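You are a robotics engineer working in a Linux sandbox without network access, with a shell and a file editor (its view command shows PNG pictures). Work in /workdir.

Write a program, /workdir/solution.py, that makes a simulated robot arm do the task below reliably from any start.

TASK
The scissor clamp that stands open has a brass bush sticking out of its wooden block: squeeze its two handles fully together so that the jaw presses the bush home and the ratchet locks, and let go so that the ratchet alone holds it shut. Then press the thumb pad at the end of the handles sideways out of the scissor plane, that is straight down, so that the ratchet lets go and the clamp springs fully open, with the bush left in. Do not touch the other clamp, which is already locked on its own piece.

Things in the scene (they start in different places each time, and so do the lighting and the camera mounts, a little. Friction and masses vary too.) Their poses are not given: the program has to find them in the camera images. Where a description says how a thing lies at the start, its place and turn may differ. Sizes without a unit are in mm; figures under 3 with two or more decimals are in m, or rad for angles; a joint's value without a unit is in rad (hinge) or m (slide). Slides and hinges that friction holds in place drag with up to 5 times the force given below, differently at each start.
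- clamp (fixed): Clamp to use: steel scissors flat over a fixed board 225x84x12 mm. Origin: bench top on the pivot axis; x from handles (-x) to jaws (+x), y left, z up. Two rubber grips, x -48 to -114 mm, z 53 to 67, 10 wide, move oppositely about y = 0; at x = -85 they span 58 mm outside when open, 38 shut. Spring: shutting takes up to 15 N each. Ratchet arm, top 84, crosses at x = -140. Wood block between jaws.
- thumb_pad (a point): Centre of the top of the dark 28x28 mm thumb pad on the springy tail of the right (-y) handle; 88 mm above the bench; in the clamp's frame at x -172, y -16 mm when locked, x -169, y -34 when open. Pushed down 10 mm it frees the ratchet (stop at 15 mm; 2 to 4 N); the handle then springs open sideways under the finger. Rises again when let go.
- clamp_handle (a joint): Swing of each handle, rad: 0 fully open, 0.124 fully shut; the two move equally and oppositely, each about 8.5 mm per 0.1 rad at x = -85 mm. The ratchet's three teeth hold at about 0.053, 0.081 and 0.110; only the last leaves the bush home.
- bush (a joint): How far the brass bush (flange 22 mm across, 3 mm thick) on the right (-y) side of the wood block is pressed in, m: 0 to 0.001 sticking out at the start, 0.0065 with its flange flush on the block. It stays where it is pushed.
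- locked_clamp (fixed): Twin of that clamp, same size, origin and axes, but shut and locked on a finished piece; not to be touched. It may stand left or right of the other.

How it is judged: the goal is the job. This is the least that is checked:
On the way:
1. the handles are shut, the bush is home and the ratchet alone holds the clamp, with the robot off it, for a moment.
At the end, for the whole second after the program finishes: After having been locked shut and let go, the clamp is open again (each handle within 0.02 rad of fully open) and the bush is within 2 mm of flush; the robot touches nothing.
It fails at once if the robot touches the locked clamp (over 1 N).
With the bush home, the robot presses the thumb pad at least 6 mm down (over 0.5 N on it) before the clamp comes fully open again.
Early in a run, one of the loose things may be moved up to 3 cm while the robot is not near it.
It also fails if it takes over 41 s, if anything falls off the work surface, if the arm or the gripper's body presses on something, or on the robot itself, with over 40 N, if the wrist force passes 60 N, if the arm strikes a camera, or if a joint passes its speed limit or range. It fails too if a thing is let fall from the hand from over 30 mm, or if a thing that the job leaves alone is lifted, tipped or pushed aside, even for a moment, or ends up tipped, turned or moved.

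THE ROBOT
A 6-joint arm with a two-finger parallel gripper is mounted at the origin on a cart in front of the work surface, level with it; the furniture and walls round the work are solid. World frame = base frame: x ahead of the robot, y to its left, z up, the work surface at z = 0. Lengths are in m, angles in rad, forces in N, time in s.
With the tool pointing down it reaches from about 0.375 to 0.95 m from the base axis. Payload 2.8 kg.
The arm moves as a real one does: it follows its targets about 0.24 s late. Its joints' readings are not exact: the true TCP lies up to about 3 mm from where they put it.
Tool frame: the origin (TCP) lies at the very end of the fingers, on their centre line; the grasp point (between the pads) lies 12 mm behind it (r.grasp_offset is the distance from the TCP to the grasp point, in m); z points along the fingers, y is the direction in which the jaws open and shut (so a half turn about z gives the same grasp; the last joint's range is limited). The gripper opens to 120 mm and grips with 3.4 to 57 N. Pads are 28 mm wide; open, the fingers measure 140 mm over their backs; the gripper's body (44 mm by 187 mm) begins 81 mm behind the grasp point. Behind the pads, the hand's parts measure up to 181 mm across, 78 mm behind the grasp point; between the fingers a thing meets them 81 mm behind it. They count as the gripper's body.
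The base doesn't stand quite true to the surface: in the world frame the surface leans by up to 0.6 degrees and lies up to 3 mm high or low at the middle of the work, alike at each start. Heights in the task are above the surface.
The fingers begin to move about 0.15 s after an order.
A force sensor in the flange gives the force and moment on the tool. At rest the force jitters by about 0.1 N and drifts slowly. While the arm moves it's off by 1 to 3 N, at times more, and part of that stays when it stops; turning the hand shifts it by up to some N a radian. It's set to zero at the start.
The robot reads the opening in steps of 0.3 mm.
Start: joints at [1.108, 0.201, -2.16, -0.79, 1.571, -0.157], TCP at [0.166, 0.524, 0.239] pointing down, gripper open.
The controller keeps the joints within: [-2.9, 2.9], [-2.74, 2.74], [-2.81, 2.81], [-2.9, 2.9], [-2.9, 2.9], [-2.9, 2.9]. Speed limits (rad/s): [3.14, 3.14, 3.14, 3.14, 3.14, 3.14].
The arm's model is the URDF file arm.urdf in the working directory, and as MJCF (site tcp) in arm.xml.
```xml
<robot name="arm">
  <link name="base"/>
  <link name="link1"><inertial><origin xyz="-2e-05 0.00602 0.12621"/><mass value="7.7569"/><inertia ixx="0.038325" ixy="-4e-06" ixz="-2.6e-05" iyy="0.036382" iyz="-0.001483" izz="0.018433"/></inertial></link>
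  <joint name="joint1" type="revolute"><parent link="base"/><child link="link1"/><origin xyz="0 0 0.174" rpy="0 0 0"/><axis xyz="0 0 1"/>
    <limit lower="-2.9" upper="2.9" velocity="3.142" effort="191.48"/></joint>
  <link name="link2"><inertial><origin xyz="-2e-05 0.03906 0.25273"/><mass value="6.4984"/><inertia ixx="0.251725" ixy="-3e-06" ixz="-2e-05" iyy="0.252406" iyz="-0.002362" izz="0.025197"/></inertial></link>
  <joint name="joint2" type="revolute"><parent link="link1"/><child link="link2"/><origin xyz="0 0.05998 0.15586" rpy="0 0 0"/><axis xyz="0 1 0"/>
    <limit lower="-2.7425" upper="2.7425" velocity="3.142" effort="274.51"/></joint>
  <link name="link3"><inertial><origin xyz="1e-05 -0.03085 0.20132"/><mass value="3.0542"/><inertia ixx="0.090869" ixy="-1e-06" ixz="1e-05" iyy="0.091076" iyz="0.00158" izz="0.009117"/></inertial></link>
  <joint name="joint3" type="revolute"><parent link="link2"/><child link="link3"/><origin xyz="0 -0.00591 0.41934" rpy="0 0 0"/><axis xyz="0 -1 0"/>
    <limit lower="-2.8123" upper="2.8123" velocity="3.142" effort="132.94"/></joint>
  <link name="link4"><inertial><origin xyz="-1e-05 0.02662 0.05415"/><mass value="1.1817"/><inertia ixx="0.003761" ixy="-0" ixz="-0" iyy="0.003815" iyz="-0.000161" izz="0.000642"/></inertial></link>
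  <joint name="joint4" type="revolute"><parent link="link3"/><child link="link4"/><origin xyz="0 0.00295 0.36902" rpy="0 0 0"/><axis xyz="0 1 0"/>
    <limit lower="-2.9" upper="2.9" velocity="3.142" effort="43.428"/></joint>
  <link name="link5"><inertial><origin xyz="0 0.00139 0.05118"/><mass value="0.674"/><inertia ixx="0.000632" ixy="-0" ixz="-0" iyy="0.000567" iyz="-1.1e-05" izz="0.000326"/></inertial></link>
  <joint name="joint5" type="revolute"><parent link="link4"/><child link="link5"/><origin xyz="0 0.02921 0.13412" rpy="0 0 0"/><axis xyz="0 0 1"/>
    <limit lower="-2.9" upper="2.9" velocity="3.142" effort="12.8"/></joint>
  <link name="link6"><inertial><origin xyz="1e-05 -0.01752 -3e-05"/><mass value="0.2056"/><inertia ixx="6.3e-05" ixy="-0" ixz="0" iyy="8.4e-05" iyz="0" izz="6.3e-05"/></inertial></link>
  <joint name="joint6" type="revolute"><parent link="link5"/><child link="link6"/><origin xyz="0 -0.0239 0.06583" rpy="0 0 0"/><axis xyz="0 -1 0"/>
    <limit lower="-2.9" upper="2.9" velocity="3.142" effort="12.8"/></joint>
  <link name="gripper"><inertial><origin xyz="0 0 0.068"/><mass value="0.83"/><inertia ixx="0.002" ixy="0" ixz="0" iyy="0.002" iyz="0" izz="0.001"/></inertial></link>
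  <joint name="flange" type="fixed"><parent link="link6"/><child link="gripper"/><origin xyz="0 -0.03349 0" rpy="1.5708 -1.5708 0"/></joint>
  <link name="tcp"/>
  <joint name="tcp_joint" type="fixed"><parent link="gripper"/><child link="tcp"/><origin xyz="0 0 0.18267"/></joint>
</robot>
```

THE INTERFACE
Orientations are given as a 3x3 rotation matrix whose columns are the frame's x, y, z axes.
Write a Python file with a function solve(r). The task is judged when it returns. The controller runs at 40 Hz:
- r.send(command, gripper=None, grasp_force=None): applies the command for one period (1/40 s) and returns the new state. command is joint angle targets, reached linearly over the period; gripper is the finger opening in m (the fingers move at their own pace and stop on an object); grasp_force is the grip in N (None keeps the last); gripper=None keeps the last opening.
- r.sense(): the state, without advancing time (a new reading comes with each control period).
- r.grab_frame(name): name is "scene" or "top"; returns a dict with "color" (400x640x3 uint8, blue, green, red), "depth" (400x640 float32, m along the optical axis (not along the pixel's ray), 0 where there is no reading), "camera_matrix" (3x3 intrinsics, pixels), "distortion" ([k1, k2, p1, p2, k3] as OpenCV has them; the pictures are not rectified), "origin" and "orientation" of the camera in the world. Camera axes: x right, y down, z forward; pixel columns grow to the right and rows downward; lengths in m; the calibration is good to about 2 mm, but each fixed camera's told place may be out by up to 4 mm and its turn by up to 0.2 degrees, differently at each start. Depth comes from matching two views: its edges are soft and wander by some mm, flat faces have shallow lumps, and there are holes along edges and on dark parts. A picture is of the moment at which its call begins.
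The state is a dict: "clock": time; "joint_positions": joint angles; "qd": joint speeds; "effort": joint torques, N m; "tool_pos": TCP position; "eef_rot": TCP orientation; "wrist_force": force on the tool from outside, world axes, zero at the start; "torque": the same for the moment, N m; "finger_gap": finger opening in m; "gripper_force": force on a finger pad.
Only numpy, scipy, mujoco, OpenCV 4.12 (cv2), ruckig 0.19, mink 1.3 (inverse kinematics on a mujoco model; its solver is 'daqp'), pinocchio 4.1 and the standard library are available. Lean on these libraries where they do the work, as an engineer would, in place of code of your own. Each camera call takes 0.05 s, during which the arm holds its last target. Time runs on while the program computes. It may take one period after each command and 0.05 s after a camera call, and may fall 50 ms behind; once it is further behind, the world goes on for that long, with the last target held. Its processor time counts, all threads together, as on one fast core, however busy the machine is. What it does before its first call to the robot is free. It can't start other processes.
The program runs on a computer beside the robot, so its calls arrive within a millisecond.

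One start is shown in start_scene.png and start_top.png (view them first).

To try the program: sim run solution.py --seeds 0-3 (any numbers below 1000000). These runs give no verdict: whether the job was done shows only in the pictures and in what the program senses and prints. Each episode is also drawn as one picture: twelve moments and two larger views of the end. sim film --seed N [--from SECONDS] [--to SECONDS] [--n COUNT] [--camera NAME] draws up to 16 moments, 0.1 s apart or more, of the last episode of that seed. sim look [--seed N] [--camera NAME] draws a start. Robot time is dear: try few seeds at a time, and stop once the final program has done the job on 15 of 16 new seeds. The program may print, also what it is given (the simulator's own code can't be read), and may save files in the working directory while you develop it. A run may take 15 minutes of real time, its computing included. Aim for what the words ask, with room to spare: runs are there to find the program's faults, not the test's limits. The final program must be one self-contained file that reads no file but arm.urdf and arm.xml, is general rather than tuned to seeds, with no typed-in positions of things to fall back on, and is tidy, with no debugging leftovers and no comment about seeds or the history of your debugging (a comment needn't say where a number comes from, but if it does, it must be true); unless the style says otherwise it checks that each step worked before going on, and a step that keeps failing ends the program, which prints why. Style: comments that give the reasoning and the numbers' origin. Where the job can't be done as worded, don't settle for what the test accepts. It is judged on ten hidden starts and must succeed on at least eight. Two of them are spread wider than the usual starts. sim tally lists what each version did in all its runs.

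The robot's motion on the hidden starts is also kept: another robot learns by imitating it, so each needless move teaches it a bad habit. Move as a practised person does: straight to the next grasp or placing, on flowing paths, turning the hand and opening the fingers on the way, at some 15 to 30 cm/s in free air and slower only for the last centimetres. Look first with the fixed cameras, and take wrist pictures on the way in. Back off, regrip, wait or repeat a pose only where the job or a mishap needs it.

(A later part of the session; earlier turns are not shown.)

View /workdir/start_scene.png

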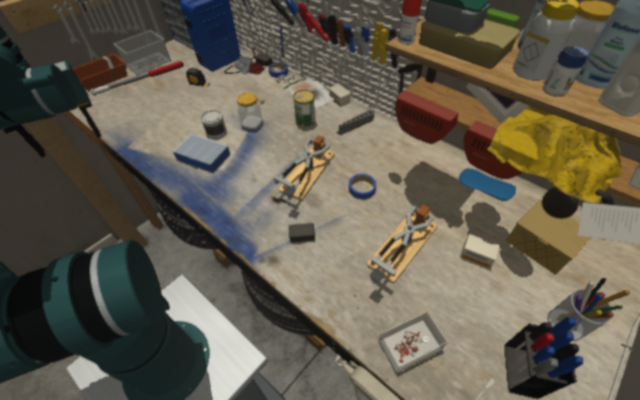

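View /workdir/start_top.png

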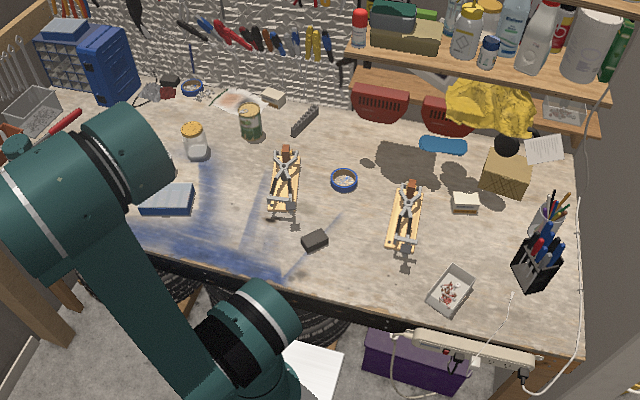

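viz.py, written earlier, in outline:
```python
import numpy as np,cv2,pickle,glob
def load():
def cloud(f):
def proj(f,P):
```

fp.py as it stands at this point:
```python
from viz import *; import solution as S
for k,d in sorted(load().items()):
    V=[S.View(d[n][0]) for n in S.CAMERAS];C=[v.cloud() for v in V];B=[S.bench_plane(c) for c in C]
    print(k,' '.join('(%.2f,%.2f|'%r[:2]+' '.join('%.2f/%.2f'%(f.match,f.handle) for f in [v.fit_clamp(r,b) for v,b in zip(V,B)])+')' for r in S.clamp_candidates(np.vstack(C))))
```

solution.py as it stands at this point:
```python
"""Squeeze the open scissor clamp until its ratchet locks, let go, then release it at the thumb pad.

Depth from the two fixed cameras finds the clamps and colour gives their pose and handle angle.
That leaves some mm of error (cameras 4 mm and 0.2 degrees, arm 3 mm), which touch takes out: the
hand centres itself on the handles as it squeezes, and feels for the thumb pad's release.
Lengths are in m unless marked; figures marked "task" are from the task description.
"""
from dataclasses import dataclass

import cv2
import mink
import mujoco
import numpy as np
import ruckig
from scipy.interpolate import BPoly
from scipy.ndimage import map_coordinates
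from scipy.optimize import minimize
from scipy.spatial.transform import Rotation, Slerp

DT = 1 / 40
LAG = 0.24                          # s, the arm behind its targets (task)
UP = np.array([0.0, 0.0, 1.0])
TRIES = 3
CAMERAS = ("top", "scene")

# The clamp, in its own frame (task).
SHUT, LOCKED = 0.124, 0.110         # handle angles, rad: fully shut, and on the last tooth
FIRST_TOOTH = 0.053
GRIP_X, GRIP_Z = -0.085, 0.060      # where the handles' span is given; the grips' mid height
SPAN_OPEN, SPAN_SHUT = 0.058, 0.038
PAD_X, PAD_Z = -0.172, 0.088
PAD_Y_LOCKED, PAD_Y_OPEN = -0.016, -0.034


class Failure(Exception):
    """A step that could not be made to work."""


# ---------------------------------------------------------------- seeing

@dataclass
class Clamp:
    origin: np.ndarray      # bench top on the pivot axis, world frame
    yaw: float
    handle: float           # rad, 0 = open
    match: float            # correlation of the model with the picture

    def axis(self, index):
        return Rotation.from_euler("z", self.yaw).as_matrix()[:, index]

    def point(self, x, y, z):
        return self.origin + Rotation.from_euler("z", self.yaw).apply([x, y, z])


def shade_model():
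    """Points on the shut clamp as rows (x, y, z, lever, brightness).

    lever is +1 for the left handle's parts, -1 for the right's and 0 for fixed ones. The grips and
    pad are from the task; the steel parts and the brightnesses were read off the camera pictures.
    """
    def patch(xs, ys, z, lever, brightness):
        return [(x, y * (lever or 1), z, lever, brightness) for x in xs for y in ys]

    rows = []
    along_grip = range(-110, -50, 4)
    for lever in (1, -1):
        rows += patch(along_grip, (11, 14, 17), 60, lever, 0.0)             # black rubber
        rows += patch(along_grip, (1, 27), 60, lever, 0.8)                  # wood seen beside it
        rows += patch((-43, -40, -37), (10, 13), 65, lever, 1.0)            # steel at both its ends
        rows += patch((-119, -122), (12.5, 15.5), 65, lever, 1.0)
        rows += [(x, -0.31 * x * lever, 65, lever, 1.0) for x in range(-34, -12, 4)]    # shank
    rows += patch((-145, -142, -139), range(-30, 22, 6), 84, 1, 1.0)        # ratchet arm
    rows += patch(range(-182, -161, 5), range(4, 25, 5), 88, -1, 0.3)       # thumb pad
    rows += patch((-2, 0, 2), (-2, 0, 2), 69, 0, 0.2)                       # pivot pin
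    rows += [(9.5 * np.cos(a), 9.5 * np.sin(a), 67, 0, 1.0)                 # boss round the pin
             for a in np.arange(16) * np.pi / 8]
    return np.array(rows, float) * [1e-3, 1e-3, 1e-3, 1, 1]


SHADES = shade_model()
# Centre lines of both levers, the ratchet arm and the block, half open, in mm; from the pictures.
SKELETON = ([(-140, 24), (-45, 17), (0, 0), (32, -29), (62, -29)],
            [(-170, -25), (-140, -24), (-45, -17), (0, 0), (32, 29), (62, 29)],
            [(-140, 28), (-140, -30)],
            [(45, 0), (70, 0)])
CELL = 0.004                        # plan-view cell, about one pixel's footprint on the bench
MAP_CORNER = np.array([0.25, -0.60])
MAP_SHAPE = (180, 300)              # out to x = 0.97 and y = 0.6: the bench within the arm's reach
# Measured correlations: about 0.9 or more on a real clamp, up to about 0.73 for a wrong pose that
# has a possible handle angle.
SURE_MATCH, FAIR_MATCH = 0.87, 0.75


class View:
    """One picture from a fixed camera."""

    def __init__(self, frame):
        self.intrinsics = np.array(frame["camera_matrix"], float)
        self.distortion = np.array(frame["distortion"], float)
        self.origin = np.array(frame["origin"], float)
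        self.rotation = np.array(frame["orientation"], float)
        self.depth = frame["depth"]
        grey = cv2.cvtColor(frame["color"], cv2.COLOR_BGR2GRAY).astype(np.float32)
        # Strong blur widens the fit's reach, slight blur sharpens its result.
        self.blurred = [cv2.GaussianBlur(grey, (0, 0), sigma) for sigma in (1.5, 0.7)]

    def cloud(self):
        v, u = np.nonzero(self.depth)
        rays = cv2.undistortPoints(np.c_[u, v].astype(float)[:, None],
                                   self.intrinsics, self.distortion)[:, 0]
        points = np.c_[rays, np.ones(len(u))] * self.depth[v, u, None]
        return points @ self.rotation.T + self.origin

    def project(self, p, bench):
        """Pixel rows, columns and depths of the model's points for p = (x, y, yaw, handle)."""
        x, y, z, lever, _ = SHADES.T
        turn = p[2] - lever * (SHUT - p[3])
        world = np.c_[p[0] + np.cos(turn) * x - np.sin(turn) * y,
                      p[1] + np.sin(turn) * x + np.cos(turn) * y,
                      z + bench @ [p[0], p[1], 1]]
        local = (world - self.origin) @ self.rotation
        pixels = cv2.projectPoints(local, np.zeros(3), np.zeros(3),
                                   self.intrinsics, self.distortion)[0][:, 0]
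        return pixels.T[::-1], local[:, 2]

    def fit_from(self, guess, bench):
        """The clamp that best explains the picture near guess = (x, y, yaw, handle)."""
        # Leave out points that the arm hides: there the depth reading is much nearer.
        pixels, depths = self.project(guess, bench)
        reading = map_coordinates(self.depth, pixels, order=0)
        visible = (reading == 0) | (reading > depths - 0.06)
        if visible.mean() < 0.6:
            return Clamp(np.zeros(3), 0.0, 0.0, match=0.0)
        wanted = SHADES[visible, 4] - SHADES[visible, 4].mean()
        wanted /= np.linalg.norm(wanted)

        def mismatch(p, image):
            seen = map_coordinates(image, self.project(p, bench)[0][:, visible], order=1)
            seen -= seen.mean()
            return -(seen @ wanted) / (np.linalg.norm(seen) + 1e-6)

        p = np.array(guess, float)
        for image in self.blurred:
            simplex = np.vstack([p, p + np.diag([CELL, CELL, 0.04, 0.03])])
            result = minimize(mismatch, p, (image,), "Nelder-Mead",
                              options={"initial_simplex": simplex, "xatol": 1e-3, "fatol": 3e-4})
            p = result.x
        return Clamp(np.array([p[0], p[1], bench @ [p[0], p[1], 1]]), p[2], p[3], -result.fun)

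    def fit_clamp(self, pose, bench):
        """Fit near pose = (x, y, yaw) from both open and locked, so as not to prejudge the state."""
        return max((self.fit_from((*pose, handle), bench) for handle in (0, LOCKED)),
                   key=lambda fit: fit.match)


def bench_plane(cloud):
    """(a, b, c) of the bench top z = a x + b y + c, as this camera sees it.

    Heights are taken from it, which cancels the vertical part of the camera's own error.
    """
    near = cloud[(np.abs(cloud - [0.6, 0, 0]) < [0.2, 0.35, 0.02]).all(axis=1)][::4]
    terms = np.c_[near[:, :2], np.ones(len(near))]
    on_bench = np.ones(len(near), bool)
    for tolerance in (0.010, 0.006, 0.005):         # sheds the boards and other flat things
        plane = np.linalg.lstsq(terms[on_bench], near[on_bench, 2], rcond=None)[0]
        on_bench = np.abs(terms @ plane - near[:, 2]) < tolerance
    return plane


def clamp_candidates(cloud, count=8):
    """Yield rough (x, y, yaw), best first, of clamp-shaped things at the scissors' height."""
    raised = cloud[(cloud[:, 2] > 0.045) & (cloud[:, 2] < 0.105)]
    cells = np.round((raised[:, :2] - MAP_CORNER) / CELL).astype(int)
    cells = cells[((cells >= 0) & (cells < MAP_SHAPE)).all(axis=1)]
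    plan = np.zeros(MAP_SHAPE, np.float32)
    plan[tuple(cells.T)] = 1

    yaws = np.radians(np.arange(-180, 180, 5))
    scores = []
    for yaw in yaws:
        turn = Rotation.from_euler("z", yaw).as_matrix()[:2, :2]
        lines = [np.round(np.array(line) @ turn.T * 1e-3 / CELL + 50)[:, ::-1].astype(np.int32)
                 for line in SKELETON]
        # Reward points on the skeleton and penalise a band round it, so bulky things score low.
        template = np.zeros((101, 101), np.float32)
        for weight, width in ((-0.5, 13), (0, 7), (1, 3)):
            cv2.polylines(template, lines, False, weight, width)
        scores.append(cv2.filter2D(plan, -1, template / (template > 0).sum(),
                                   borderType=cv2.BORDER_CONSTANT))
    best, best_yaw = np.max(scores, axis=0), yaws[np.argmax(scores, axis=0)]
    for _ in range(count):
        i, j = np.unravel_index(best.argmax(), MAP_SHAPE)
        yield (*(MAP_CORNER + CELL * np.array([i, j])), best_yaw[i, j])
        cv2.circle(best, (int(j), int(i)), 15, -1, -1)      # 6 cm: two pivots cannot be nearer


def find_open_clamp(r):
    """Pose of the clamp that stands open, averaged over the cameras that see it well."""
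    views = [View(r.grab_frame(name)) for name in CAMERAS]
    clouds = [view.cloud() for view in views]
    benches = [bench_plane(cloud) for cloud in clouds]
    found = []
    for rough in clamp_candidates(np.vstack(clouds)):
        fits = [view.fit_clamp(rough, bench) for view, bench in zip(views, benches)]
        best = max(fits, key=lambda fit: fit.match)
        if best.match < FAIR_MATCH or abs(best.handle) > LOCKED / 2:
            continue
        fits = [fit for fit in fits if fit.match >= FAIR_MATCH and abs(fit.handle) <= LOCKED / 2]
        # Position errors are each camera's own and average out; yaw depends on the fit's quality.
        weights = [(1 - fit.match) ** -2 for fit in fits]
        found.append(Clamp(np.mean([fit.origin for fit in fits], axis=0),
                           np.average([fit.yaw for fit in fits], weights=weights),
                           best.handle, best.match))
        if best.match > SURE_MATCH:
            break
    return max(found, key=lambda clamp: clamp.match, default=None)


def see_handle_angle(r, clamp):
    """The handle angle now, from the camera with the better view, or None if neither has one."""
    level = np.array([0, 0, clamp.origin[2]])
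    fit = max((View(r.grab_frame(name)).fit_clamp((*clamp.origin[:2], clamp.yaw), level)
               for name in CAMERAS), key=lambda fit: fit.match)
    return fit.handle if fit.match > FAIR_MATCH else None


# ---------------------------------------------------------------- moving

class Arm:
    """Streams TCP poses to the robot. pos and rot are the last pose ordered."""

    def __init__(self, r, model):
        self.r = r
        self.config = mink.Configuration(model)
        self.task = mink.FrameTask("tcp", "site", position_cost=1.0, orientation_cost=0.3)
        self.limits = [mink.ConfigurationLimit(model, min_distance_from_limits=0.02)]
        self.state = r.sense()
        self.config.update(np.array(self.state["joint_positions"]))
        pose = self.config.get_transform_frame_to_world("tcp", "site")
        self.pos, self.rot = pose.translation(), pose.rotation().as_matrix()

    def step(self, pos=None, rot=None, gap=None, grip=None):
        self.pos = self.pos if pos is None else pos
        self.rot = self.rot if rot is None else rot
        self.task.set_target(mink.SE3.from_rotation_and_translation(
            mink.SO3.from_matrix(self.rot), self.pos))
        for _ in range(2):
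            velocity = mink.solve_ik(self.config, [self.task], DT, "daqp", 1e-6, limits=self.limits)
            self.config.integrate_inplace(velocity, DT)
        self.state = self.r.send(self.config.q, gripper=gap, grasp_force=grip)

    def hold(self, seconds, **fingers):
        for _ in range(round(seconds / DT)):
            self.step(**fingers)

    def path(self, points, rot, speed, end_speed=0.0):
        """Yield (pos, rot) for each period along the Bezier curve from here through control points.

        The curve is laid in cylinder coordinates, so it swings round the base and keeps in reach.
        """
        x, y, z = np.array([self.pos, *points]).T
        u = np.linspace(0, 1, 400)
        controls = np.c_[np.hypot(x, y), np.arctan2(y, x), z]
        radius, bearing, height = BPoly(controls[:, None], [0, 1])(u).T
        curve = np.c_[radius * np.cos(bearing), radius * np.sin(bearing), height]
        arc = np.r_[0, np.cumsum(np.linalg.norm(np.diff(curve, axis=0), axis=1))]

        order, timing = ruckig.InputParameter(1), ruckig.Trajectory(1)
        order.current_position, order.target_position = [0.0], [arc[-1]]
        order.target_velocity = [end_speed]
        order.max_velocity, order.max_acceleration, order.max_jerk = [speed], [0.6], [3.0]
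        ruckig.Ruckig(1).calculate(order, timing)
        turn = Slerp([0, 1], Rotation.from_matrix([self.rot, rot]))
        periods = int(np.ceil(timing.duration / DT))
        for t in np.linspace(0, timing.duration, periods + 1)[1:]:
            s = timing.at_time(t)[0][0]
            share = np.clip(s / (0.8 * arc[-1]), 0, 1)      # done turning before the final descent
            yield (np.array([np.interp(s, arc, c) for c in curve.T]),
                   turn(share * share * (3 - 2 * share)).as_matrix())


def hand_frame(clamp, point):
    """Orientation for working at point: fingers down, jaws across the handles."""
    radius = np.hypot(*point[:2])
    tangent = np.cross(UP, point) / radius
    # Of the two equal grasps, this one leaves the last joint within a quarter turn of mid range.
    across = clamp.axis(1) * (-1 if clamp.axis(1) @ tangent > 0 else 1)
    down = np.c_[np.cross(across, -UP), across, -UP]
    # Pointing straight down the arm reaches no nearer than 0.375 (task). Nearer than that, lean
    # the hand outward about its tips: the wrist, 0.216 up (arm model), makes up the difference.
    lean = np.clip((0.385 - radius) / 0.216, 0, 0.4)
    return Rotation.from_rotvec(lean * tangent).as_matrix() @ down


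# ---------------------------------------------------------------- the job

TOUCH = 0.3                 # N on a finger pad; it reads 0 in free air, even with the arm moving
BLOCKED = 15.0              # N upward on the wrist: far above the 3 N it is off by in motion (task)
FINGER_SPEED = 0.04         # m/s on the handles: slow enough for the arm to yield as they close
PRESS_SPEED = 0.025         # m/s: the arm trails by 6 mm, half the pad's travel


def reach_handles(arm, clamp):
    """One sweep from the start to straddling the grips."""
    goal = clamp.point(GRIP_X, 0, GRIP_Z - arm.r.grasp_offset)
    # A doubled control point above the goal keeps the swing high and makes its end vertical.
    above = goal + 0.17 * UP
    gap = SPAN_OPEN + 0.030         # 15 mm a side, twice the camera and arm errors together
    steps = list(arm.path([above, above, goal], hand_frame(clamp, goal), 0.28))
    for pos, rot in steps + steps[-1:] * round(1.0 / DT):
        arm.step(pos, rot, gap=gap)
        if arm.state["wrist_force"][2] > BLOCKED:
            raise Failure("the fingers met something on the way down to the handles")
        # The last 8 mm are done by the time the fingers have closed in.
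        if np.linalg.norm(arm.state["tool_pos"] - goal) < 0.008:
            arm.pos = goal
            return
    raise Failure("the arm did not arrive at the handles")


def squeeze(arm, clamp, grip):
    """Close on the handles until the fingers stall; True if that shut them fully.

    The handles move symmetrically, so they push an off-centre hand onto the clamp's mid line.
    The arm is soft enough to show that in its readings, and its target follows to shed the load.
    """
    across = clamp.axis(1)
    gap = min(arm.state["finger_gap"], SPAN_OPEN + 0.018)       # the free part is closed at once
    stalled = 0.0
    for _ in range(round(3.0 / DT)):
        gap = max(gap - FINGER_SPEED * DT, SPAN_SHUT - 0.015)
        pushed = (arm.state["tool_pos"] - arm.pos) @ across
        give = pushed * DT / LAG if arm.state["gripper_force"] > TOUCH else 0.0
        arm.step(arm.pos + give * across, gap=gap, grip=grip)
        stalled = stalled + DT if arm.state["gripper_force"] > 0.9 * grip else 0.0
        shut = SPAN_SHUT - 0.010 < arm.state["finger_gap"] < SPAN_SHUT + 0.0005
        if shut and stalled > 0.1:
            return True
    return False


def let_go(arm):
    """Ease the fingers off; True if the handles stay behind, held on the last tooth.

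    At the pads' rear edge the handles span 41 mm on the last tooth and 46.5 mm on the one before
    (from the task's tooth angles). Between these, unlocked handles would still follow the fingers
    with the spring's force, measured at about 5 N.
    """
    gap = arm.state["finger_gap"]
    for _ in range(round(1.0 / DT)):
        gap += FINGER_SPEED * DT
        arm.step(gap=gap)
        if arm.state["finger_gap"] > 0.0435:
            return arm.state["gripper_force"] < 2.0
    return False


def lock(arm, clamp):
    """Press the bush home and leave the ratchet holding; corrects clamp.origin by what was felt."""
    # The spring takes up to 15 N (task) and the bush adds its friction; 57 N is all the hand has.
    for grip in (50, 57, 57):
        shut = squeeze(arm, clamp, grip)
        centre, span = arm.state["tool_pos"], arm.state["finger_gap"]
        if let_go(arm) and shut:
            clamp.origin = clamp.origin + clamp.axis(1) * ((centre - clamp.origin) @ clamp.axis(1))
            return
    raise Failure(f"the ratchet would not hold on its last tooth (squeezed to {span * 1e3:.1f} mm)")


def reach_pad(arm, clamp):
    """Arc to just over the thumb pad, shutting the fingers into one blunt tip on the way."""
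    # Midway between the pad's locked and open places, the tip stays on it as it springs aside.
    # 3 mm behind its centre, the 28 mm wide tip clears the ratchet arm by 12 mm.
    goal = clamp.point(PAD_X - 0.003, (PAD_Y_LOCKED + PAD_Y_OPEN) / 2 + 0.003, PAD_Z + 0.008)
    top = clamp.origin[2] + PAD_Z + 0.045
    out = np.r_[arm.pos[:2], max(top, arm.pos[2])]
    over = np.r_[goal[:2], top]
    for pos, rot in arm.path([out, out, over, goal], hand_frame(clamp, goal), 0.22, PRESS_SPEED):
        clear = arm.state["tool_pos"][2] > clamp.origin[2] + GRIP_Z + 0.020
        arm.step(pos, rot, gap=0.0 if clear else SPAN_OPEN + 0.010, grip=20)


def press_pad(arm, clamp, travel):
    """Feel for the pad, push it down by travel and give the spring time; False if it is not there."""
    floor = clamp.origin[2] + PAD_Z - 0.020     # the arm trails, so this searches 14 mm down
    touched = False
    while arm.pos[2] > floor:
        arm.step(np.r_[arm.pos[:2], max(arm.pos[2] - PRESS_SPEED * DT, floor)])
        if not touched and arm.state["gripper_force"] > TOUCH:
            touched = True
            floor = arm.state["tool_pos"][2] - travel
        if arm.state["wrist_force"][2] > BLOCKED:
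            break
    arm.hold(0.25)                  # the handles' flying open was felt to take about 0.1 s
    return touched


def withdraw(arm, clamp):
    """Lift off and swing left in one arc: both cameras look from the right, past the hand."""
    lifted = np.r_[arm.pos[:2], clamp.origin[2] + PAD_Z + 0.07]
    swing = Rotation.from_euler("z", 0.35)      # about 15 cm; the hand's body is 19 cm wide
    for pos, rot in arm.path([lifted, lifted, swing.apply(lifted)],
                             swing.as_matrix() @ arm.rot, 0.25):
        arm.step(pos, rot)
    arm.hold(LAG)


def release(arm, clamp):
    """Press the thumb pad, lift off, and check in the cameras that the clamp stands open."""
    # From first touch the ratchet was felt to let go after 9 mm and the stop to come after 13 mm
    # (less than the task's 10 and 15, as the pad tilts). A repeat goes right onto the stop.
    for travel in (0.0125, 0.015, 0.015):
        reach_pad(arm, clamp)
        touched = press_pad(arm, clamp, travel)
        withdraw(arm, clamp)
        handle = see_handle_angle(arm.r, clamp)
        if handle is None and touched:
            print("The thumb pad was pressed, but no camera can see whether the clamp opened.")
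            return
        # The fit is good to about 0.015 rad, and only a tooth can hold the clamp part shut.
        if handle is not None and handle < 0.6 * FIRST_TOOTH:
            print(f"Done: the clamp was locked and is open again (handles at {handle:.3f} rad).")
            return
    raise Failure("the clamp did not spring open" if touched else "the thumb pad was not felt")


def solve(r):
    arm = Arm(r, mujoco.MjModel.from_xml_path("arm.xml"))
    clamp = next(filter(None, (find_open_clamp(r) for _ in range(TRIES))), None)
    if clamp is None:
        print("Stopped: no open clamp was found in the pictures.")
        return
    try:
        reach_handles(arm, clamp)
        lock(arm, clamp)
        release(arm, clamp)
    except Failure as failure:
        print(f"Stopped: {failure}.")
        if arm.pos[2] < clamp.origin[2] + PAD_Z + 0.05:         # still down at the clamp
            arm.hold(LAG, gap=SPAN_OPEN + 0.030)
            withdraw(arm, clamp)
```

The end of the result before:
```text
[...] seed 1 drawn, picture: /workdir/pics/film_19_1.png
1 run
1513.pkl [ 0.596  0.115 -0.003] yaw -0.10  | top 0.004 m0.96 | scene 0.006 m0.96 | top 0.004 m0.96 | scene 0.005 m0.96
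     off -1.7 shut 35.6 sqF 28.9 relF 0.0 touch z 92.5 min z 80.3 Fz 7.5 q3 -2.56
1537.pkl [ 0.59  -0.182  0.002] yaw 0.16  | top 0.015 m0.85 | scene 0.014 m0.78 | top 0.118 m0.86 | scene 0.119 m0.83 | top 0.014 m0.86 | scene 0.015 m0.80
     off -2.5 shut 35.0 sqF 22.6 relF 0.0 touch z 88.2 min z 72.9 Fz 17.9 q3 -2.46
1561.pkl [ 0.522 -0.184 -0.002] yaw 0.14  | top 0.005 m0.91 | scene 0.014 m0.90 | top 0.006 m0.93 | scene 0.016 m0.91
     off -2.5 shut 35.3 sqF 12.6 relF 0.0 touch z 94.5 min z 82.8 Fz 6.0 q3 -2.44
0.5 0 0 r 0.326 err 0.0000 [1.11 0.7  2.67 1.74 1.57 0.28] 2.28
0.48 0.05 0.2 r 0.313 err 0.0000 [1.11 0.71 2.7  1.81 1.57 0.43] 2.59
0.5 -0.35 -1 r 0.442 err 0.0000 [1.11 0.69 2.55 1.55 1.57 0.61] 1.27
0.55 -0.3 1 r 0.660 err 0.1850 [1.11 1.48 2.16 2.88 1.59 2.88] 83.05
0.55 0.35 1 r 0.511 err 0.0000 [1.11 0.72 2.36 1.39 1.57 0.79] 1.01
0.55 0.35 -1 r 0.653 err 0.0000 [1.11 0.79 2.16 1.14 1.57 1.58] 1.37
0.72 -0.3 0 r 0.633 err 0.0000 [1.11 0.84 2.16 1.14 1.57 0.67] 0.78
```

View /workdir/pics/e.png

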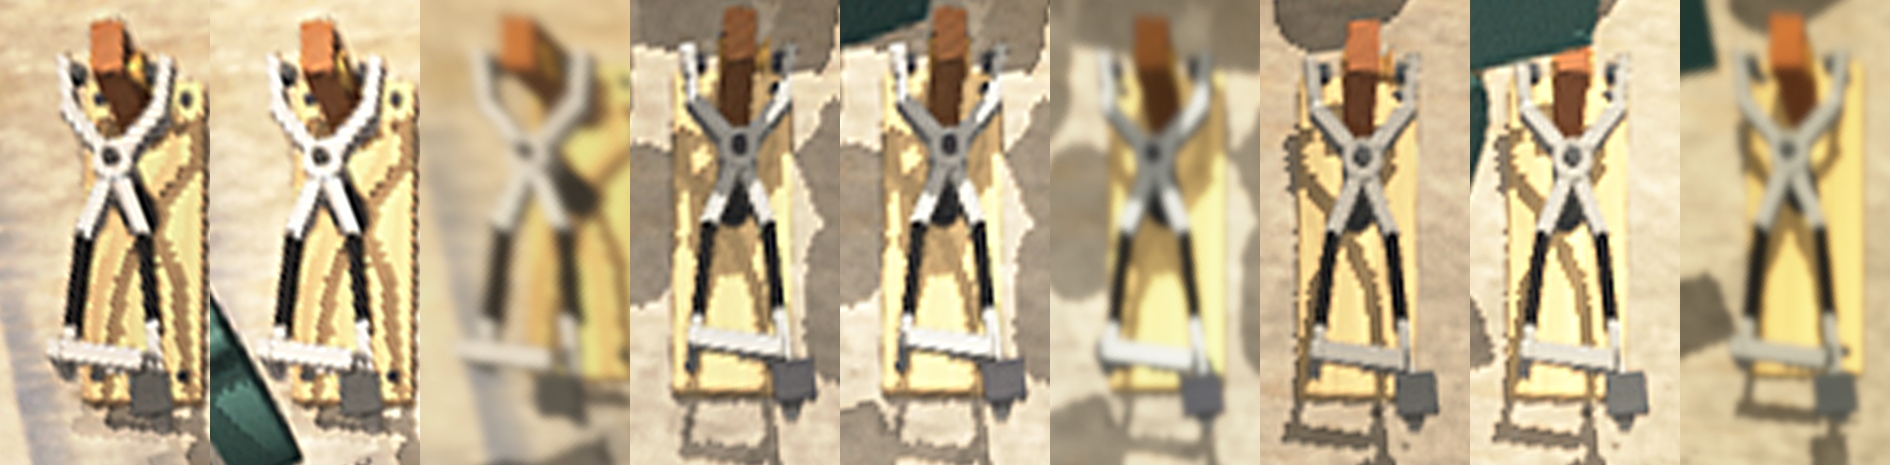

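```bash
cd /workdir; cat > edit.py <<'E'
s=open('solution.py').read()
s=s.replace('''    across = clamp.axis(1) * (-1 if clamp.axis(1) @ tangent > 0 else 1)
''','''    # It is chosen at the grips whatever the point, so the hand never flips during the job.
    outward = clamp.axis(0) @ clamp.point(GRIP_X, 0, 0) > 0
    across = clamp.axis(1) * (-1 if outward else 1)
''')
open('solution.py','w').write(s)
E
python edit.py
cat > fp.py <<'E'
from viz import *; import solution as S,glob
sets=[[d[n][0] for n in S.CAMERAS] for k,d in sorted(load().items())]+[[f for _,_,f in pickle.load(open(p,'rb'))[2][:2]] for p in sorted(glob.glob('logs/*'))[:2]]
def lg(g,o): return np.log(g+o)
T={'lin':lambda g:g,'log20':lambda g:lg(g,20),'sqrt':np.sqrt,'ratio':lambda g:g/(cv2.GaussianBlur(cv2.dilate(g,np.ones((7,7))),(0,0),2)+10)}
for name,t in T.items():
  true=[];false=[];hs=[]
  for fs in sets:
    V=[S.View(f) for f in fs];C=[v.cloud() for v in V];B=[S.bench_plane(c) for c in C]
    for v,f in zip(V,fs):
        g=t(cv2.cvtColor(f['color'],cv2.COLOR_BGR2GRAY).astype(np.float32)); v.blurred=[cv2.GaussianBlur(g,(0,0),s) for s in(1.5,.7)]
    for i,r in enumerate(S.clamp_candidates(np.vstack(C))):
        F=[v.fit_clamp(r,b) for v,b in zip(V,B)]
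        if i<2: true.append([f.match for f in F]);hs.append([min(abs(f.handle),abs(f.handle-.11)) for f in F]+[abs(F[0].yaw-F[1].yaw)])
        else: false+=[f.match for f in F if abs(f.handle)<.055]
  print(name,np.sort(true,0)[:3].round(2).tolist(),np.mean(true,0).round(2),np.sort(false)[-3:].round(2),np.max(hs,0).round(3),np.mean(hs,0).round(3))
E
python fp.py
python - <<'E'
import numpy as np,mujoco,solution as S
class R:
    grasp_offset=.012
    def sense(s): return {'joint_positions':[1.108,0.201,-2.16,-0.79,1.571,-0.157]}
    def send(s,q,**k): s.Q.append(q.copy()); return dict(tool_pos=a.pos,wrist_force=np.zeros(3),gripper_force=0)
for x,y,yaw in[(.5,0,0),(.48,.05,.2),(.5,-.35,-1),(.55,-.3,1),(.55,-.3,1.2),(.55,.35,1),(.55,.35,-1),(.72,-.3,0)]:
    r=R();r.Q=[];a=S.Arm(r,mujoco.MjModel.from_xml_path('arm.xml'));c=S.Clamp(np.array([x,y,0]),yaw,0,1)
    S.reach_handles(a,c);S.reach_pad(a,c);S.press_pad(a,c,.012);S.withdraw(a,c)
    Q=np.array(r.Q);print(x,y,yaw,abs(Q).max(0).round(2),(abs(np.diff(Q,axis=0)).max()*40).round(2))
E
```

```text
lin [[0.86, 0.78], [0.91, 0.82], [0.91, 0.89]] [0.94 0.92] [0.55 0.61 0.73] [0.015 0.015 0.043] [0.006 0.007 0.012]
log20 [[0.89, 0.82], [0.91, 0.84], [0.91, 0.9]] [0.94 0.92] [0.53 0.61 0.75] [0.014 0.018 0.037] [0.006 0.006 0.011]
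sqrt [[0.88, 0.81], [0.92, 0.83], [0.92, 0.9]] [0.94 0.93] [0.54 0.61 0.74] [0.015 0.017 0.035] [0.006 0.006 0.012]
ratio [[0.91, 0.87], [0.91, 0.89], [0.91, 0.91]] [0.94 0.94] [0.62 0.67 0.7 ] [0.018 0.016 0.031] [0.006 0.006 0.011]
0.5 0 0 [1.11 0.7  2.67 1.74 1.57 0.42] 2.29
0.48 0.05 0.2 [1.11 0.71 2.67 1.81 1.57 0.57] 2.68
0.5 -0.35 -1 [1.11 0.69 2.55 1.57 1.57 0.61] 1.03
0.55 -0.3 1 [1.11 1.48 2.16 2.88 1.59 2.88] 83.05
0.55 -0.3 1.2 [1.11 1.49 2.16 2.88 1.59 2.88] 75.74
0.55 0.35 1 [1.11 0.72 2.36 1.4  1.57 0.92] 0.85
0.55 0.35 -1 [1.11 0.79 2.16 1.14 1.57 1.58] 1.37
0.72 -0.3 0 [1.11 0.84 2.16 1.15 1.57 0.8 ] 0.65
```

```bash
cd /workdir; cat > edit.py <<'E'
s=open('solution.py').read()
a=s.index('    # Of the two equal grasps');b=s.index('    down = np.c_')
s=s[:a]+'''    # Of the two equal grasps, tool y to the robot's right keeps the last joint near mid range.
    across = clamp.axis(1) * (-1 if clamp.axis(1)[1] > 0 else 1)
'''+s[b:]
s=s.replace('''        # Strong blur widens''','''        # Relative to the brightest thing nearby, the shades are the same in and out of shadow.
        grey /= cv2.GaussianBlur(cv2.dilate(grey, np.ones((7, 7))), (0, 0), 2) + 10
        # Strong blur widens''')
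s=s.replace('''# Measured correlations: about 0.9 or more on a real clamp, up to about 0.73 for a wrong pose that
# has a possible handle angle.
SURE_MATCH, FAIR_MATCH = 0.87, 0.75''','''# Measured correlations: 0.87 or more on a real clamp, up to 0.70 for a wrong pose that looks open.
SURE_MATCH, FAIR_MATCH = 0.85, 0.75''')
s=s.replace('''
        order, timing =''','''        # Nearer the base than 0.4 the arm is folded up, and its joints turn fast for little travel.
        speed *= np.clip((radius[-1] - 0.2) / 0.2, 0.5, 1.0)

        order, timing =''')
open('solution.py','w').write(s)
E
python edit.py
python - <<'E'
import numpy as np,mujoco,solution as S
class R:
    grasp_offset=.012
    def sense(s): return {'joint_positions':[1.108,0.201,-2.16,-0.79,1.571,-0.157]}
    def send(s,q,**k): s.Q.append(q.copy()); return dict(tool_pos=a.pos,wrist_force=np.zeros(3),gripper_force=0)
for x,y,yaw in[(.5,0,0),(.54,0,0),(.48,.05,.2),(.5,-.35,-1.3),(.55,-.3,1),(.55,-.3,1.4),(.55,.35,1.3),(.55,.35,-1.3),(.72,-.3,0)]:
    r=R();r.Q=[];a=S.Arm(r,mujoco.MjModel.from_xml_path('arm.xml'));c=S.Clamp(np.array([x,y,0]),yaw,0,1)
    S.reach_handles(a,c);S.reach_pad(a,c);S.press_pad(a,c,.012);S.withdraw(a,c)
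    Q=np.array(r.Q);print(x,y,yaw,abs(Q).max(0).round(2),(abs(np.diff(Q,axis=0)).max()*40).round(2))
E
cat solution.py
```

```text
0.5 0 0 [1.11 0.7  2.67 1.74 1.57 0.42] 1.49
0.54 0 0 [1.11 0.68 2.7  1.61 1.57 0.44] 1.25
0.48 0.05 0.2 [1.11 0.71 2.67 1.81 1.57 0.57] 1.56
0.5 -0.35 -1.3 [1.11 0.7  2.47 1.5  1.57 0.92] 0.93
0.55 -0.3 1 [1.11 0.76 2.16 1.21 1.57 2.02] 0.76
0.55 -0.3 1.4 [1.11 0.83 2.16 1.14 1.57 2.36] 0.7
0.55 0.35 1.3 [1.11 0.73 2.24 1.31 1.57 1.27] 0.83
0.55 0.35 -1.3 [1.11 0.82 2.16 1.09 1.57 1.99] 2.27
0.72 -0.3 0 [1.11 0.84 2.16 1.15 1.57 0.8 ] 0.65
"""Squeeze the open scissor clamp until its ratchet locks, let go, then release it at the thumb pad.

Depth from the two fixed cameras finds the clamps and colour gives their pose and handle angle.
That leaves some mm of error (cameras 4 mm and 0.2 degrees, arm 3 mm), which touch takes out: the
hand centres itself on the handles as it squeezes, and feels for the thumb pad's release.
Lengths are in m unless marked; figures marked "task" are from the task description.
"""
from dataclasses import dataclass

import cv2
import mink
import mujoco
import numpy as np
import ruckig
from scipy.interpolate import BPoly
from scipy.ndimage import map_coordinates
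from scipy.optimize import minimize
from scipy.spatial.transform import Rotation, Slerp

DT = 1 / 40
LAG = 0.24                          # s, the arm behind its targets (task)
UP = np.array([0.0, 0.0, 1.0])
TRIES = 3
CAMERAS = ("top", "scene")

# The clamp, in its own frame (task).
SHUT, LOCKED = 0.124, 0.110         # handle angles, rad: fully shut, and on the last tooth
FIRST_TOOTH = 0.053
GRIP_X, GRIP_Z = -0.085, 0.060      # where the handles' span is given; the grips' mid height
SPAN_OPEN, SPAN_SHUT = 0.058, 0.038
PAD_X, PAD_Z = -0.172, 0.088
PAD_Y_LOCKED, PAD_Y_OPEN = -0.016, -0.034


class Failure(Exception):
    """A step that could not be made to work."""


# ---------------------------------------------------------------- seeing

@dataclass
class Clamp:
    origin: np.ndarray      # bench top on the pivot axis, world frame
    yaw: float
    handle: float           # rad, 0 = open
    match: float            # correlation of the model with the picture

    def axis(self, index):
        return Rotation.from_euler("z", self.yaw).as_matrix()[:, index]

    def point(self, x, y, z):
        return self.origin + Rotation.from_euler("z", self.yaw).apply([x, y, z])


def shade_model():
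    """Points on the shut clamp as rows (x, y, z, lever, brightness).

    lever is +1 for the left handle's parts, -1 for the right's and 0 for fixed ones. The grips and
    pad are from the task; the steel parts and the brightnesses were read off the camera pictures.
    """
    def patch(xs, ys, z, lever, brightness):
        return [(x, y * (lever or 1), z, lever, brightness) for x in xs for y in ys]

    rows = []
    along_grip = range(-110, -50, 4)
    for lever in (1, -1):
        rows += patch(along_grip, (11, 14, 17), 60, lever, 0.0)             # black rubber
        rows += patch(along_grip, (1, 27), 60, lever, 0.8)                  # wood seen beside it
        rows += patch((-43, -40, -37), (10, 13), 65, lever, 1.0)            # steel at both its ends
        rows += patch((-119, -122), (12.5, 15.5), 65, lever, 1.0)
        rows += [(x, -0.31 * x * lever, 65, lever, 1.0) for x in range(-34, -12, 4)]    # shank
    rows += patch((-145, -142, -139), range(-30, 22, 6), 84, 1, 1.0)        # ratchet arm
    rows += patch(range(-182, -161, 5), range(4, 25, 5), 88, -1, 0.3)       # thumb pad
    rows += patch((-2, 0, 2), (-2, 0, 2), 69, 0, 0.2)                       # pivot pin
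    rows += [(9.5 * np.cos(a), 9.5 * np.sin(a), 67, 0, 1.0)                 # boss round the pin
             for a in np.arange(16) * np.pi / 8]
    return np.array(rows, float) * [1e-3, 1e-3, 1e-3, 1, 1]


SHADES = shade_model()
# Centre lines of both levers, the ratchet arm and the block, half open, in mm; from the pictures.
SKELETON = ([(-140, 24), (-45, 17), (0, 0), (32, -29), (62, -29)],
            [(-170, -25), (-140, -24), (-45, -17), (0, 0), (32, 29), (62, 29)],
            [(-140, 28), (-140, -30)],
            [(45, 0), (70, 0)])
CELL = 0.004                        # plan-view cell, about one pixel's footprint on the bench
MAP_CORNER = np.array([0.25, -0.60])
MAP_SHAPE = (180, 300)              # out to x = 0.97 and y = 0.6: the bench within the arm's reach
# Measured correlations: 0.87 or more on a real clamp, up to 0.70 for a wrong pose that looks open.
SURE_MATCH, FAIR_MATCH = 0.85, 0.75


class View:
    """One picture from a fixed camera."""

    def __init__(self, frame):
        self.intrinsics = np.array(frame["camera_matrix"], float)
        self.distortion = np.array(frame["distortion"], float)
        self.origin = np.array(frame["origin"], float)
        self.rotation = np.array(frame["orientation"], float)
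        self.depth = frame["depth"]
        grey = cv2.cvtColor(frame["color"], cv2.COLOR_BGR2GRAY).astype(np.float32)
        # Relative to the brightest thing nearby, the shades are the same in and out of shadow.
        grey /= cv2.GaussianBlur(cv2.dilate(grey, np.ones((7, 7))), (0, 0), 2) + 10
        # Strong blur widens the fit's reach, slight blur sharpens its result.
        self.blurred = [cv2.GaussianBlur(grey, (0, 0), sigma) for sigma in (1.5, 0.7)]

    def cloud(self):
        v, u = np.nonzero(self.depth)
        rays = cv2.undistortPoints(np.c_[u, v].astype(float)[:, None],
                                   self.intrinsics, self.distortion)[:, 0]
        points = np.c_[rays, np.ones(len(u))] * self.depth[v, u, None]
        return points @ self.rotation.T + self.origin

    def project(self, p, bench):
        """Pixel rows, columns and depths of the model's points for p = (x, y, yaw, handle)."""
        x, y, z, lever, _ = SHADES.T
        turn = p[2] - lever * (SHUT - p[3])
        world = np.c_[p[0] + np.cos(turn) * x - np.sin(turn) * y,
                      p[1] + np.sin(turn) * x + np.cos(turn) * y,
                      z + bench @ [p[0], p[1], 1]]
        local = (world - self.origin) @ self.rotation
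        pixels = cv2.projectPoints(local, np.zeros(3), np.zeros(3),
                                   self.intrinsics, self.distortion)[0][:, 0]
        return pixels.T[::-1], local[:, 2]

    def fit_from(self, guess, bench):
        """The clamp that best explains the picture near guess = (x, y, yaw, handle)."""
        # Leave out points that the arm hides: there the depth reading is much nearer.
        pixels, depths = self.project(guess, bench)
        reading = map_coordinates(self.depth, pixels, order=0)
        visible = (reading == 0) | (reading > depths - 0.06)
        if visible.mean() < 0.6:
            return Clamp(np.zeros(3), 0.0, 0.0, match=0.0)
        wanted = SHADES[visible, 4] - SHADES[visible, 4].mean()
        wanted /= np.linalg.norm(wanted)

        def mismatch(p, image):
            seen = map_coordinates(image, self.project(p, bench)[0][:, visible], order=1)
            seen -= seen.mean()
            return -(seen @ wanted) / (np.linalg.norm(seen) + 1e-6)

        p = np.array(guess, float)
        for image in self.blurred:
            simplex = np.vstack([p, p + np.diag([CELL, CELL, 0.04, 0.03])])
            result = minimize(mismatch, p, (image,), "Nelder-Mead",
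                              options={"initial_simplex": simplex, "xatol": 1e-3, "fatol": 3e-4})
            p = result.x
        return Clamp(np.array([p[0], p[1], bench @ [p[0], p[1], 1]]), p[2], p[3], -result.fun)

    def fit_clamp(self, pose, bench):
        """Fit near pose = (x, y, yaw) from both open and locked, so as not to prejudge the state."""
        return max((self.fit_from((*pose, handle), bench) for handle in (0, LOCKED)),
                   key=lambda fit: fit.match)


def bench_plane(cloud):
    """(a, b, c) of the bench top z = a x + b y + c, as this camera sees it.

    Heights are taken from it, which cancels the vertical part of the camera's own error.
    """
    near = cloud[(np.abs(cloud - [0.6, 0, 0]) < [0.2, 0.35, 0.02]).all(axis=1)][::4]
    terms = np.c_[near[:, :2], np.ones(len(near))]
    on_bench = np.ones(len(near), bool)
    for tolerance in (0.010, 0.006, 0.005):         # sheds the boards and other flat things
        plane = np.linalg.lstsq(terms[on_bench], near[on_bench, 2], rcond=None)[0]
        on_bench = np.abs(terms @ plane - near[:, 2]) < tolerance
    return plane


def clamp_candidates(cloud, count=8):
    """Yield rough (x, y, yaw), best first, of clamp-shaped things at the scissors' height."""
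    raised = cloud[(cloud[:, 2] > 0.045) & (cloud[:, 2] < 0.105)]
    cells = np.round((raised[:, :2] - MAP_CORNER) / CELL).astype(int)
    cells = cells[((cells >= 0) & (cells < MAP_SHAPE)).all(axis=1)]
    plan = np.zeros(MAP_SHAPE, np.float32)
    plan[tuple(cells.T)] = 1

    yaws = np.radians(np.arange(-180, 180, 5))
    scores = []
    for yaw in yaws:
        turn = Rotation.from_euler("z", yaw).as_matrix()[:2, :2]
        lines = [np.round(np.array(line) @ turn.T * 1e-3 / CELL + 50)[:, ::-1].astype(np.int32)
                 for line in SKELETON]
        # Reward points on the skeleton and penalise a band round it, so bulky things score low.
        template = np.zeros((101, 101), np.float32)
        for weight, width in ((-0.5, 13), (0, 7), (1, 3)):
            cv2.polylines(template, lines, False, weight, width)
        scores.append(cv2.filter2D(plan, -1, template / (template > 0).sum(),
                                   borderType=cv2.BORDER_CONSTANT))
    best, best_yaw = np.max(scores, axis=0), yaws[np.argmax(scores, axis=0)]
    for _ in range(count):
        i, j = np.unravel_index(best.argmax(), MAP_SHAPE)
        yield (*(MAP_CORNER + CELL * np.array([i, j])), best_yaw[i, j])
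        cv2.circle(best, (int(j), int(i)), 15, -1, -1)      # 6 cm: two pivots cannot be nearer


def find_open_clamp(r):
    """Pose of the clamp that stands open, averaged over the cameras that see it well."""
    views = [View(r.grab_frame(name)) for name in CAMERAS]
    clouds = [view.cloud() for view in views]
    benches = [bench_plane(cloud) for cloud in clouds]
    found = []
    for rough in clamp_candidates(np.vstack(clouds)):
        fits = [view.fit_clamp(rough, bench) for view, bench in zip(views, benches)]
        best = max(fits, key=lambda fit: fit.match)
        if best.match < FAIR_MATCH or abs(best.handle) > LOCKED / 2:
            continue
        fits = [fit for fit in fits if fit.match >= FAIR_MATCH and abs(fit.handle) <= LOCKED / 2]
        # Position errors are each camera's own and average out; yaw depends on the fit's quality.
        weights = [(1 - fit.match) ** -2 for fit in fits]
        found.append(Clamp(np.mean([fit.origin for fit in fits], axis=0),
                           np.average([fit.yaw for fit in fits], weights=weights),
                           best.handle, best.match))
        if best.match > SURE_MATCH:
            break
    return max(found, key=lambda clamp: clamp.match, default=None)


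def see_handle_angle(r, clamp):
    """The handle angle now, from the camera with the better view, or None if neither has one."""
    level = np.array([0, 0, clamp.origin[2]])
    fit = max((View(r.grab_frame(name)).fit_clamp((*clamp.origin[:2], clamp.yaw), level)
               for name in CAMERAS), key=lambda fit: fit.match)
    return fit.handle if fit.match > FAIR_MATCH else None


# ---------------------------------------------------------------- moving

class Arm:
    """Streams TCP poses to the robot. pos and rot are the last pose ordered."""

    def __init__(self, r, model):
        self.r = r
        self.config = mink.Configuration(model)
        self.task = mink.FrameTask("tcp", "site", position_cost=1.0, orientation_cost=0.3)
        self.limits = [mink.ConfigurationLimit(model, min_distance_from_limits=0.02)]
        self.state = r.sense()
        self.config.update(np.array(self.state["joint_positions"]))
        pose = self.config.get_transform_frame_to_world("tcp", "site")
        self.pos, self.rot = pose.translation(), pose.rotation().as_matrix()

    def step(self, pos=None, rot=None, gap=None, grip=None):
        self.pos = self.pos if pos is None else pos
        self.rot = self.rot if rot is None else rot
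        self.task.set_target(mink.SE3.from_rotation_and_translation(
            mink.SO3.from_matrix(self.rot), self.pos))
        for _ in range(2):
            velocity = mink.solve_ik(self.config, [self.task], DT, "daqp", 1e-6, limits=self.limits)
            self.config.integrate_inplace(velocity, DT)
        self.state = self.r.send(self.config.q, gripper=gap, grasp_force=grip)

    def hold(self, seconds, **fingers):
        for _ in range(round(seconds / DT)):
            self.step(**fingers)

    def path(self, points, rot, speed, end_speed=0.0):
        """Yield (pos, rot) for each period along the Bezier curve from here through control points.

        The curve is laid in cylinder coordinates, so it swings round the base and keeps in reach.
        """
        x, y, z = np.array([self.pos, *points]).T
        u = np.linspace(0, 1, 400)
        controls = np.c_[np.hypot(x, y), np.arctan2(y, x), z]
        radius, bearing, height = BPoly(controls[:, None], [0, 1])(u).T
        curve = np.c_[radius * np.cos(bearing), radius * np.sin(bearing), height]
        arc = np.r_[0, np.cumsum(np.linalg.norm(np.diff(curve, axis=0), axis=1))]
        # Nearer the base than 0.4 the arm is folded up, and its joints turn fast for little travel.
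        speed *= np.clip((radius[-1] - 0.2) / 0.2, 0.5, 1.0)

        order, timing = ruckig.InputParameter(1), ruckig.Trajectory(1)
        order.current_position, order.target_position = [0.0], [arc[-1]]
        order.target_velocity = [end_speed]
        order.max_velocity, order.max_acceleration, order.max_jerk = [speed], [0.6], [3.0]
        ruckig.Ruckig(1).calculate(order, timing)
        turn = Slerp([0, 1], Rotation.from_matrix([self.rot, rot]))
        periods = int(np.ceil(timing.duration / DT))
        for t in np.linspace(0, timing.duration, periods + 1)[1:]:
            s = timing.at_time(t)[0][0]
            share = np.clip(s / (0.8 * arc[-1]), 0, 1)      # done turning before the final descent
            yield (np.array([np.interp(s, arc, c) for c in curve.T]),
                   turn(share * share * (3 - 2 * share)).as_matrix())


def hand_frame(clamp, point):
    """Orientation for working at point: fingers down, jaws across the handles."""
    radius = np.hypot(*point[:2])
    tangent = np.cross(UP, point) / radius
    # Of the two equal grasps, tool y to the robot's right keeps the last joint near mid range.
    across = clamp.axis(1) * (-1 if clamp.axis(1)[1] > 0 else 1)
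    down = np.c_[np.cross(across, -UP), across, -UP]
    # Pointing straight down the arm reaches no nearer than 0.375 (task). Nearer than that, lean
    # the hand outward about its tips: the wrist, 0.216 up (arm model), makes up the difference.
    lean = np.clip((0.385 - radius) / 0.216, 0, 0.4)
    return Rotation.from_rotvec(lean * tangent).as_matrix() @ down


# ---------------------------------------------------------------- the job

TOUCH = 0.3                 # N on a finger pad; it reads 0 in free air, even with the arm moving
BLOCKED = 15.0              # N upward on the wrist: far above the 3 N it is off by in motion (task)
FINGER_SPEED = 0.04         # m/s on the handles: slow enough for the arm to yield as they close
PRESS_SPEED = 0.025         # m/s: the arm trails by 6 mm, half the pad's travel


def reach_handles(arm, clamp):
    """One sweep from the start to straddling the grips."""
    goal = clamp.point(GRIP_X, 0, GRIP_Z - arm.r.grasp_offset)
    # A doubled control point above the goal keeps the swing high and makes its end vertical.
    above = goal + 0.17 * UP
    gap = SPAN_OPEN + 0.030         # 15 mm a side, twice the camera and arm errors together
    steps = list(arm.path([above, above, goal], hand_frame(clamp, goal), 0.28))
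    for pos, rot in steps + steps[-1:] * round(1.0 / DT):
        arm.step(pos, rot, gap=gap)
        if arm.state["wrist_force"][2] > BLOCKED:
            raise Failure("the fingers met something on the way down to the handles")
        # The last 8 mm are done by the time the fingers have closed in.
        if np.linalg.norm(arm.state["tool_pos"] - goal) < 0.008:
            arm.pos = goal
            return
    raise Failure("the arm did not arrive at the handles")


def squeeze(arm, clamp, grip):
    """Close on the handles until the fingers stall; True if that shut them fully.

    The handles move symmetrically, so they push an off-centre hand onto the clamp's mid line.
    The arm is soft enough to show that in its readings, and its target follows to shed the load.
    """
    across = clamp.axis(1)
    gap = min(arm.state["finger_gap"], SPAN_OPEN + 0.018)       # the free part is closed at once
    stalled = 0.0
    for _ in range(round(3.0 / DT)):
        gap = max(gap - FINGER_SPEED * DT, SPAN_SHUT - 0.015)
        pushed = (arm.state["tool_pos"] - arm.pos) @ across
        give = pushed * DT / LAG if arm.state["gripper_force"] > TOUCH else 0.0
        arm.step(arm.pos + give * across, gap=gap, grip=grip)
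        stalled = stalled + DT if arm.state["gripper_force"] > 0.9 * grip else 0.0
        shut = SPAN_SHUT - 0.010 < arm.state["finger_gap"] < SPAN_SHUT + 0.0005
        if shut and stalled > 0.1:
            return True
    return False


def let_go(arm):
    """Ease the fingers off; True if the handles stay behind, held on the last tooth.

    At the pads' rear edge the handles span 41 mm on the last tooth and 46.5 mm on the one before
    (from the task's tooth angles). Between these, unlocked handles would still follow the fingers
    with the spring's force, measured at about 5 N.
    """
    gap = arm.state["finger_gap"]
    for _ in range(round(1.0 / DT)):
        gap += FINGER_SPEED * DT
        arm.step(gap=gap)
        if arm.state["finger_gap"] > 0.0435:
            return arm.state["gripper_force"] < 2.0
    return False


def lock(arm, clamp):
    """Press the bush home and leave the ratchet holding; corrects clamp.origin by what was felt."""
    # The spring takes up to 15 N (task) and the bush adds its friction; 57 N is all the hand has.
    for grip in (50, 57, 57):
        shut = squeeze(arm, clamp, grip)
        centre, span = arm.state["tool_pos"], arm.state["finger_gap"]
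        if let_go(arm) and shut:
            clamp.origin = clamp.origin + clamp.axis(1) * ((centre - clamp.origin) @ clamp.axis(1))
            return
    raise Failure(f"the ratchet would not hold on its last tooth (squeezed to {span * 1e3:.1f} mm)")


def reach_pad(arm, clamp):
    """Arc to just over the thumb pad, shutting the fingers into one blunt tip on the way."""
    # Midway between the pad's locked and open places, the tip stays on it as it springs aside.
    # 3 mm behind its centre, the 28 mm wide tip clears the ratchet arm by 12 mm.
    goal = clamp.point(PAD_X - 0.003, (PAD_Y_LOCKED + PAD_Y_OPEN) / 2 + 0.003, PAD_Z + 0.008)
    top = clamp.origin[2] + PAD_Z + 0.045
    out = np.r_[arm.pos[:2], max(top, arm.pos[2])]
    over = np.r_[goal[:2], top]
    for pos, rot in arm.path([out, out, over, goal], hand_frame(clamp, goal), 0.22, PRESS_SPEED):
        clear = arm.state["tool_pos"][2] > clamp.origin[2] + GRIP_Z + 0.020
        arm.step(pos, rot, gap=0.0 if clear else SPAN_OPEN + 0.010, grip=20)


def press_pad(arm, clamp, travel):
    """Feel for the pad, push it down by travel and give the spring time; False if it is not there."""
    floor = clamp.origin[2] + PAD_Z - 0.020     # the arm trails, so this searches 14 mm down
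    touched = False
    while arm.pos[2] > floor:
        arm.step(np.r_[arm.pos[:2], max(arm.pos[2] - PRESS_SPEED * DT, floor)])
        if not touched and arm.state["gripper_force"] > TOUCH:
            touched = True
            floor = arm.state["tool_pos"][2] - travel
        if arm.state["wrist_force"][2] > BLOCKED:
            break
    arm.hold(0.25)                  # the handles' flying open was felt to take about 0.1 s
    return touched


def withdraw(arm, clamp):
    """Lift off and swing left in one arc: both cameras look from the right, past the hand."""
    lifted = np.r_[arm.pos[:2], clamp.origin[2] + PAD_Z + 0.07]
    swing = Rotation.from_euler("z", 0.35)      # about 15 cm; the hand's body is 19 cm wide
    for pos, rot in arm.path([lifted, lifted, swing.apply(lifted)],
                             swing.as_matrix() @ arm.rot, 0.25):
        arm.step(pos, rot)
    arm.hold(LAG)


def release(arm, clamp):
    """Press the thumb pad, lift off, and check in the cameras that the clamp stands open."""
    # From first touch the ratchet was felt to let go after 9 mm and the stop to come after 13 mm
    # (less than the task's 10 and 15, as the pad tilts). A repeat goes right onto the stop.
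    for travel in (0.0125, 0.015, 0.015):
        reach_pad(arm, clamp)
        touched = press_pad(arm, clamp, travel)
        withdraw(arm, clamp)
        handle = see_handle_angle(arm.r, clamp)
        if handle is None and touched:
            print("The thumb pad was pressed, but no camera can see whether the clamp opened.")
            return
        # The fit is good to about 0.015 rad, and only a tooth can hold the clamp part shut.
        if handle is not None and handle < 0.6 * FIRST_TOOTH:
            print(f"Done: the clamp was locked and is open again (handles at {handle:.3f} rad).")
            return
    raise Failure("the clamp did not spring open" if touched else "the thumb pad was not felt")


def solve(r):
    arm = Arm(r, mujoco.MjModel.from_xml_path("arm.xml"))
    clamp = next(filter(None, (find_open_clamp(r) for _ in range(TRIES))), None)
    if clamp is None:
        print("Stopped: no open clamp was found in the pictures.")
        return
    try:
        reach_handles(arm, clamp)
        lock(arm, clamp)
        release(arm, clamp)
    except Failure as failure:
        print(f"Stopped: {failure}.")
        if arm.pos[2] < clamp.origin[2] + PAD_Z + 0.05:         # still down at the clamp
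            arm.hold(LAG, gap=SPAN_OPEN + 0.030)
            withdraw(arm, clamp)
```

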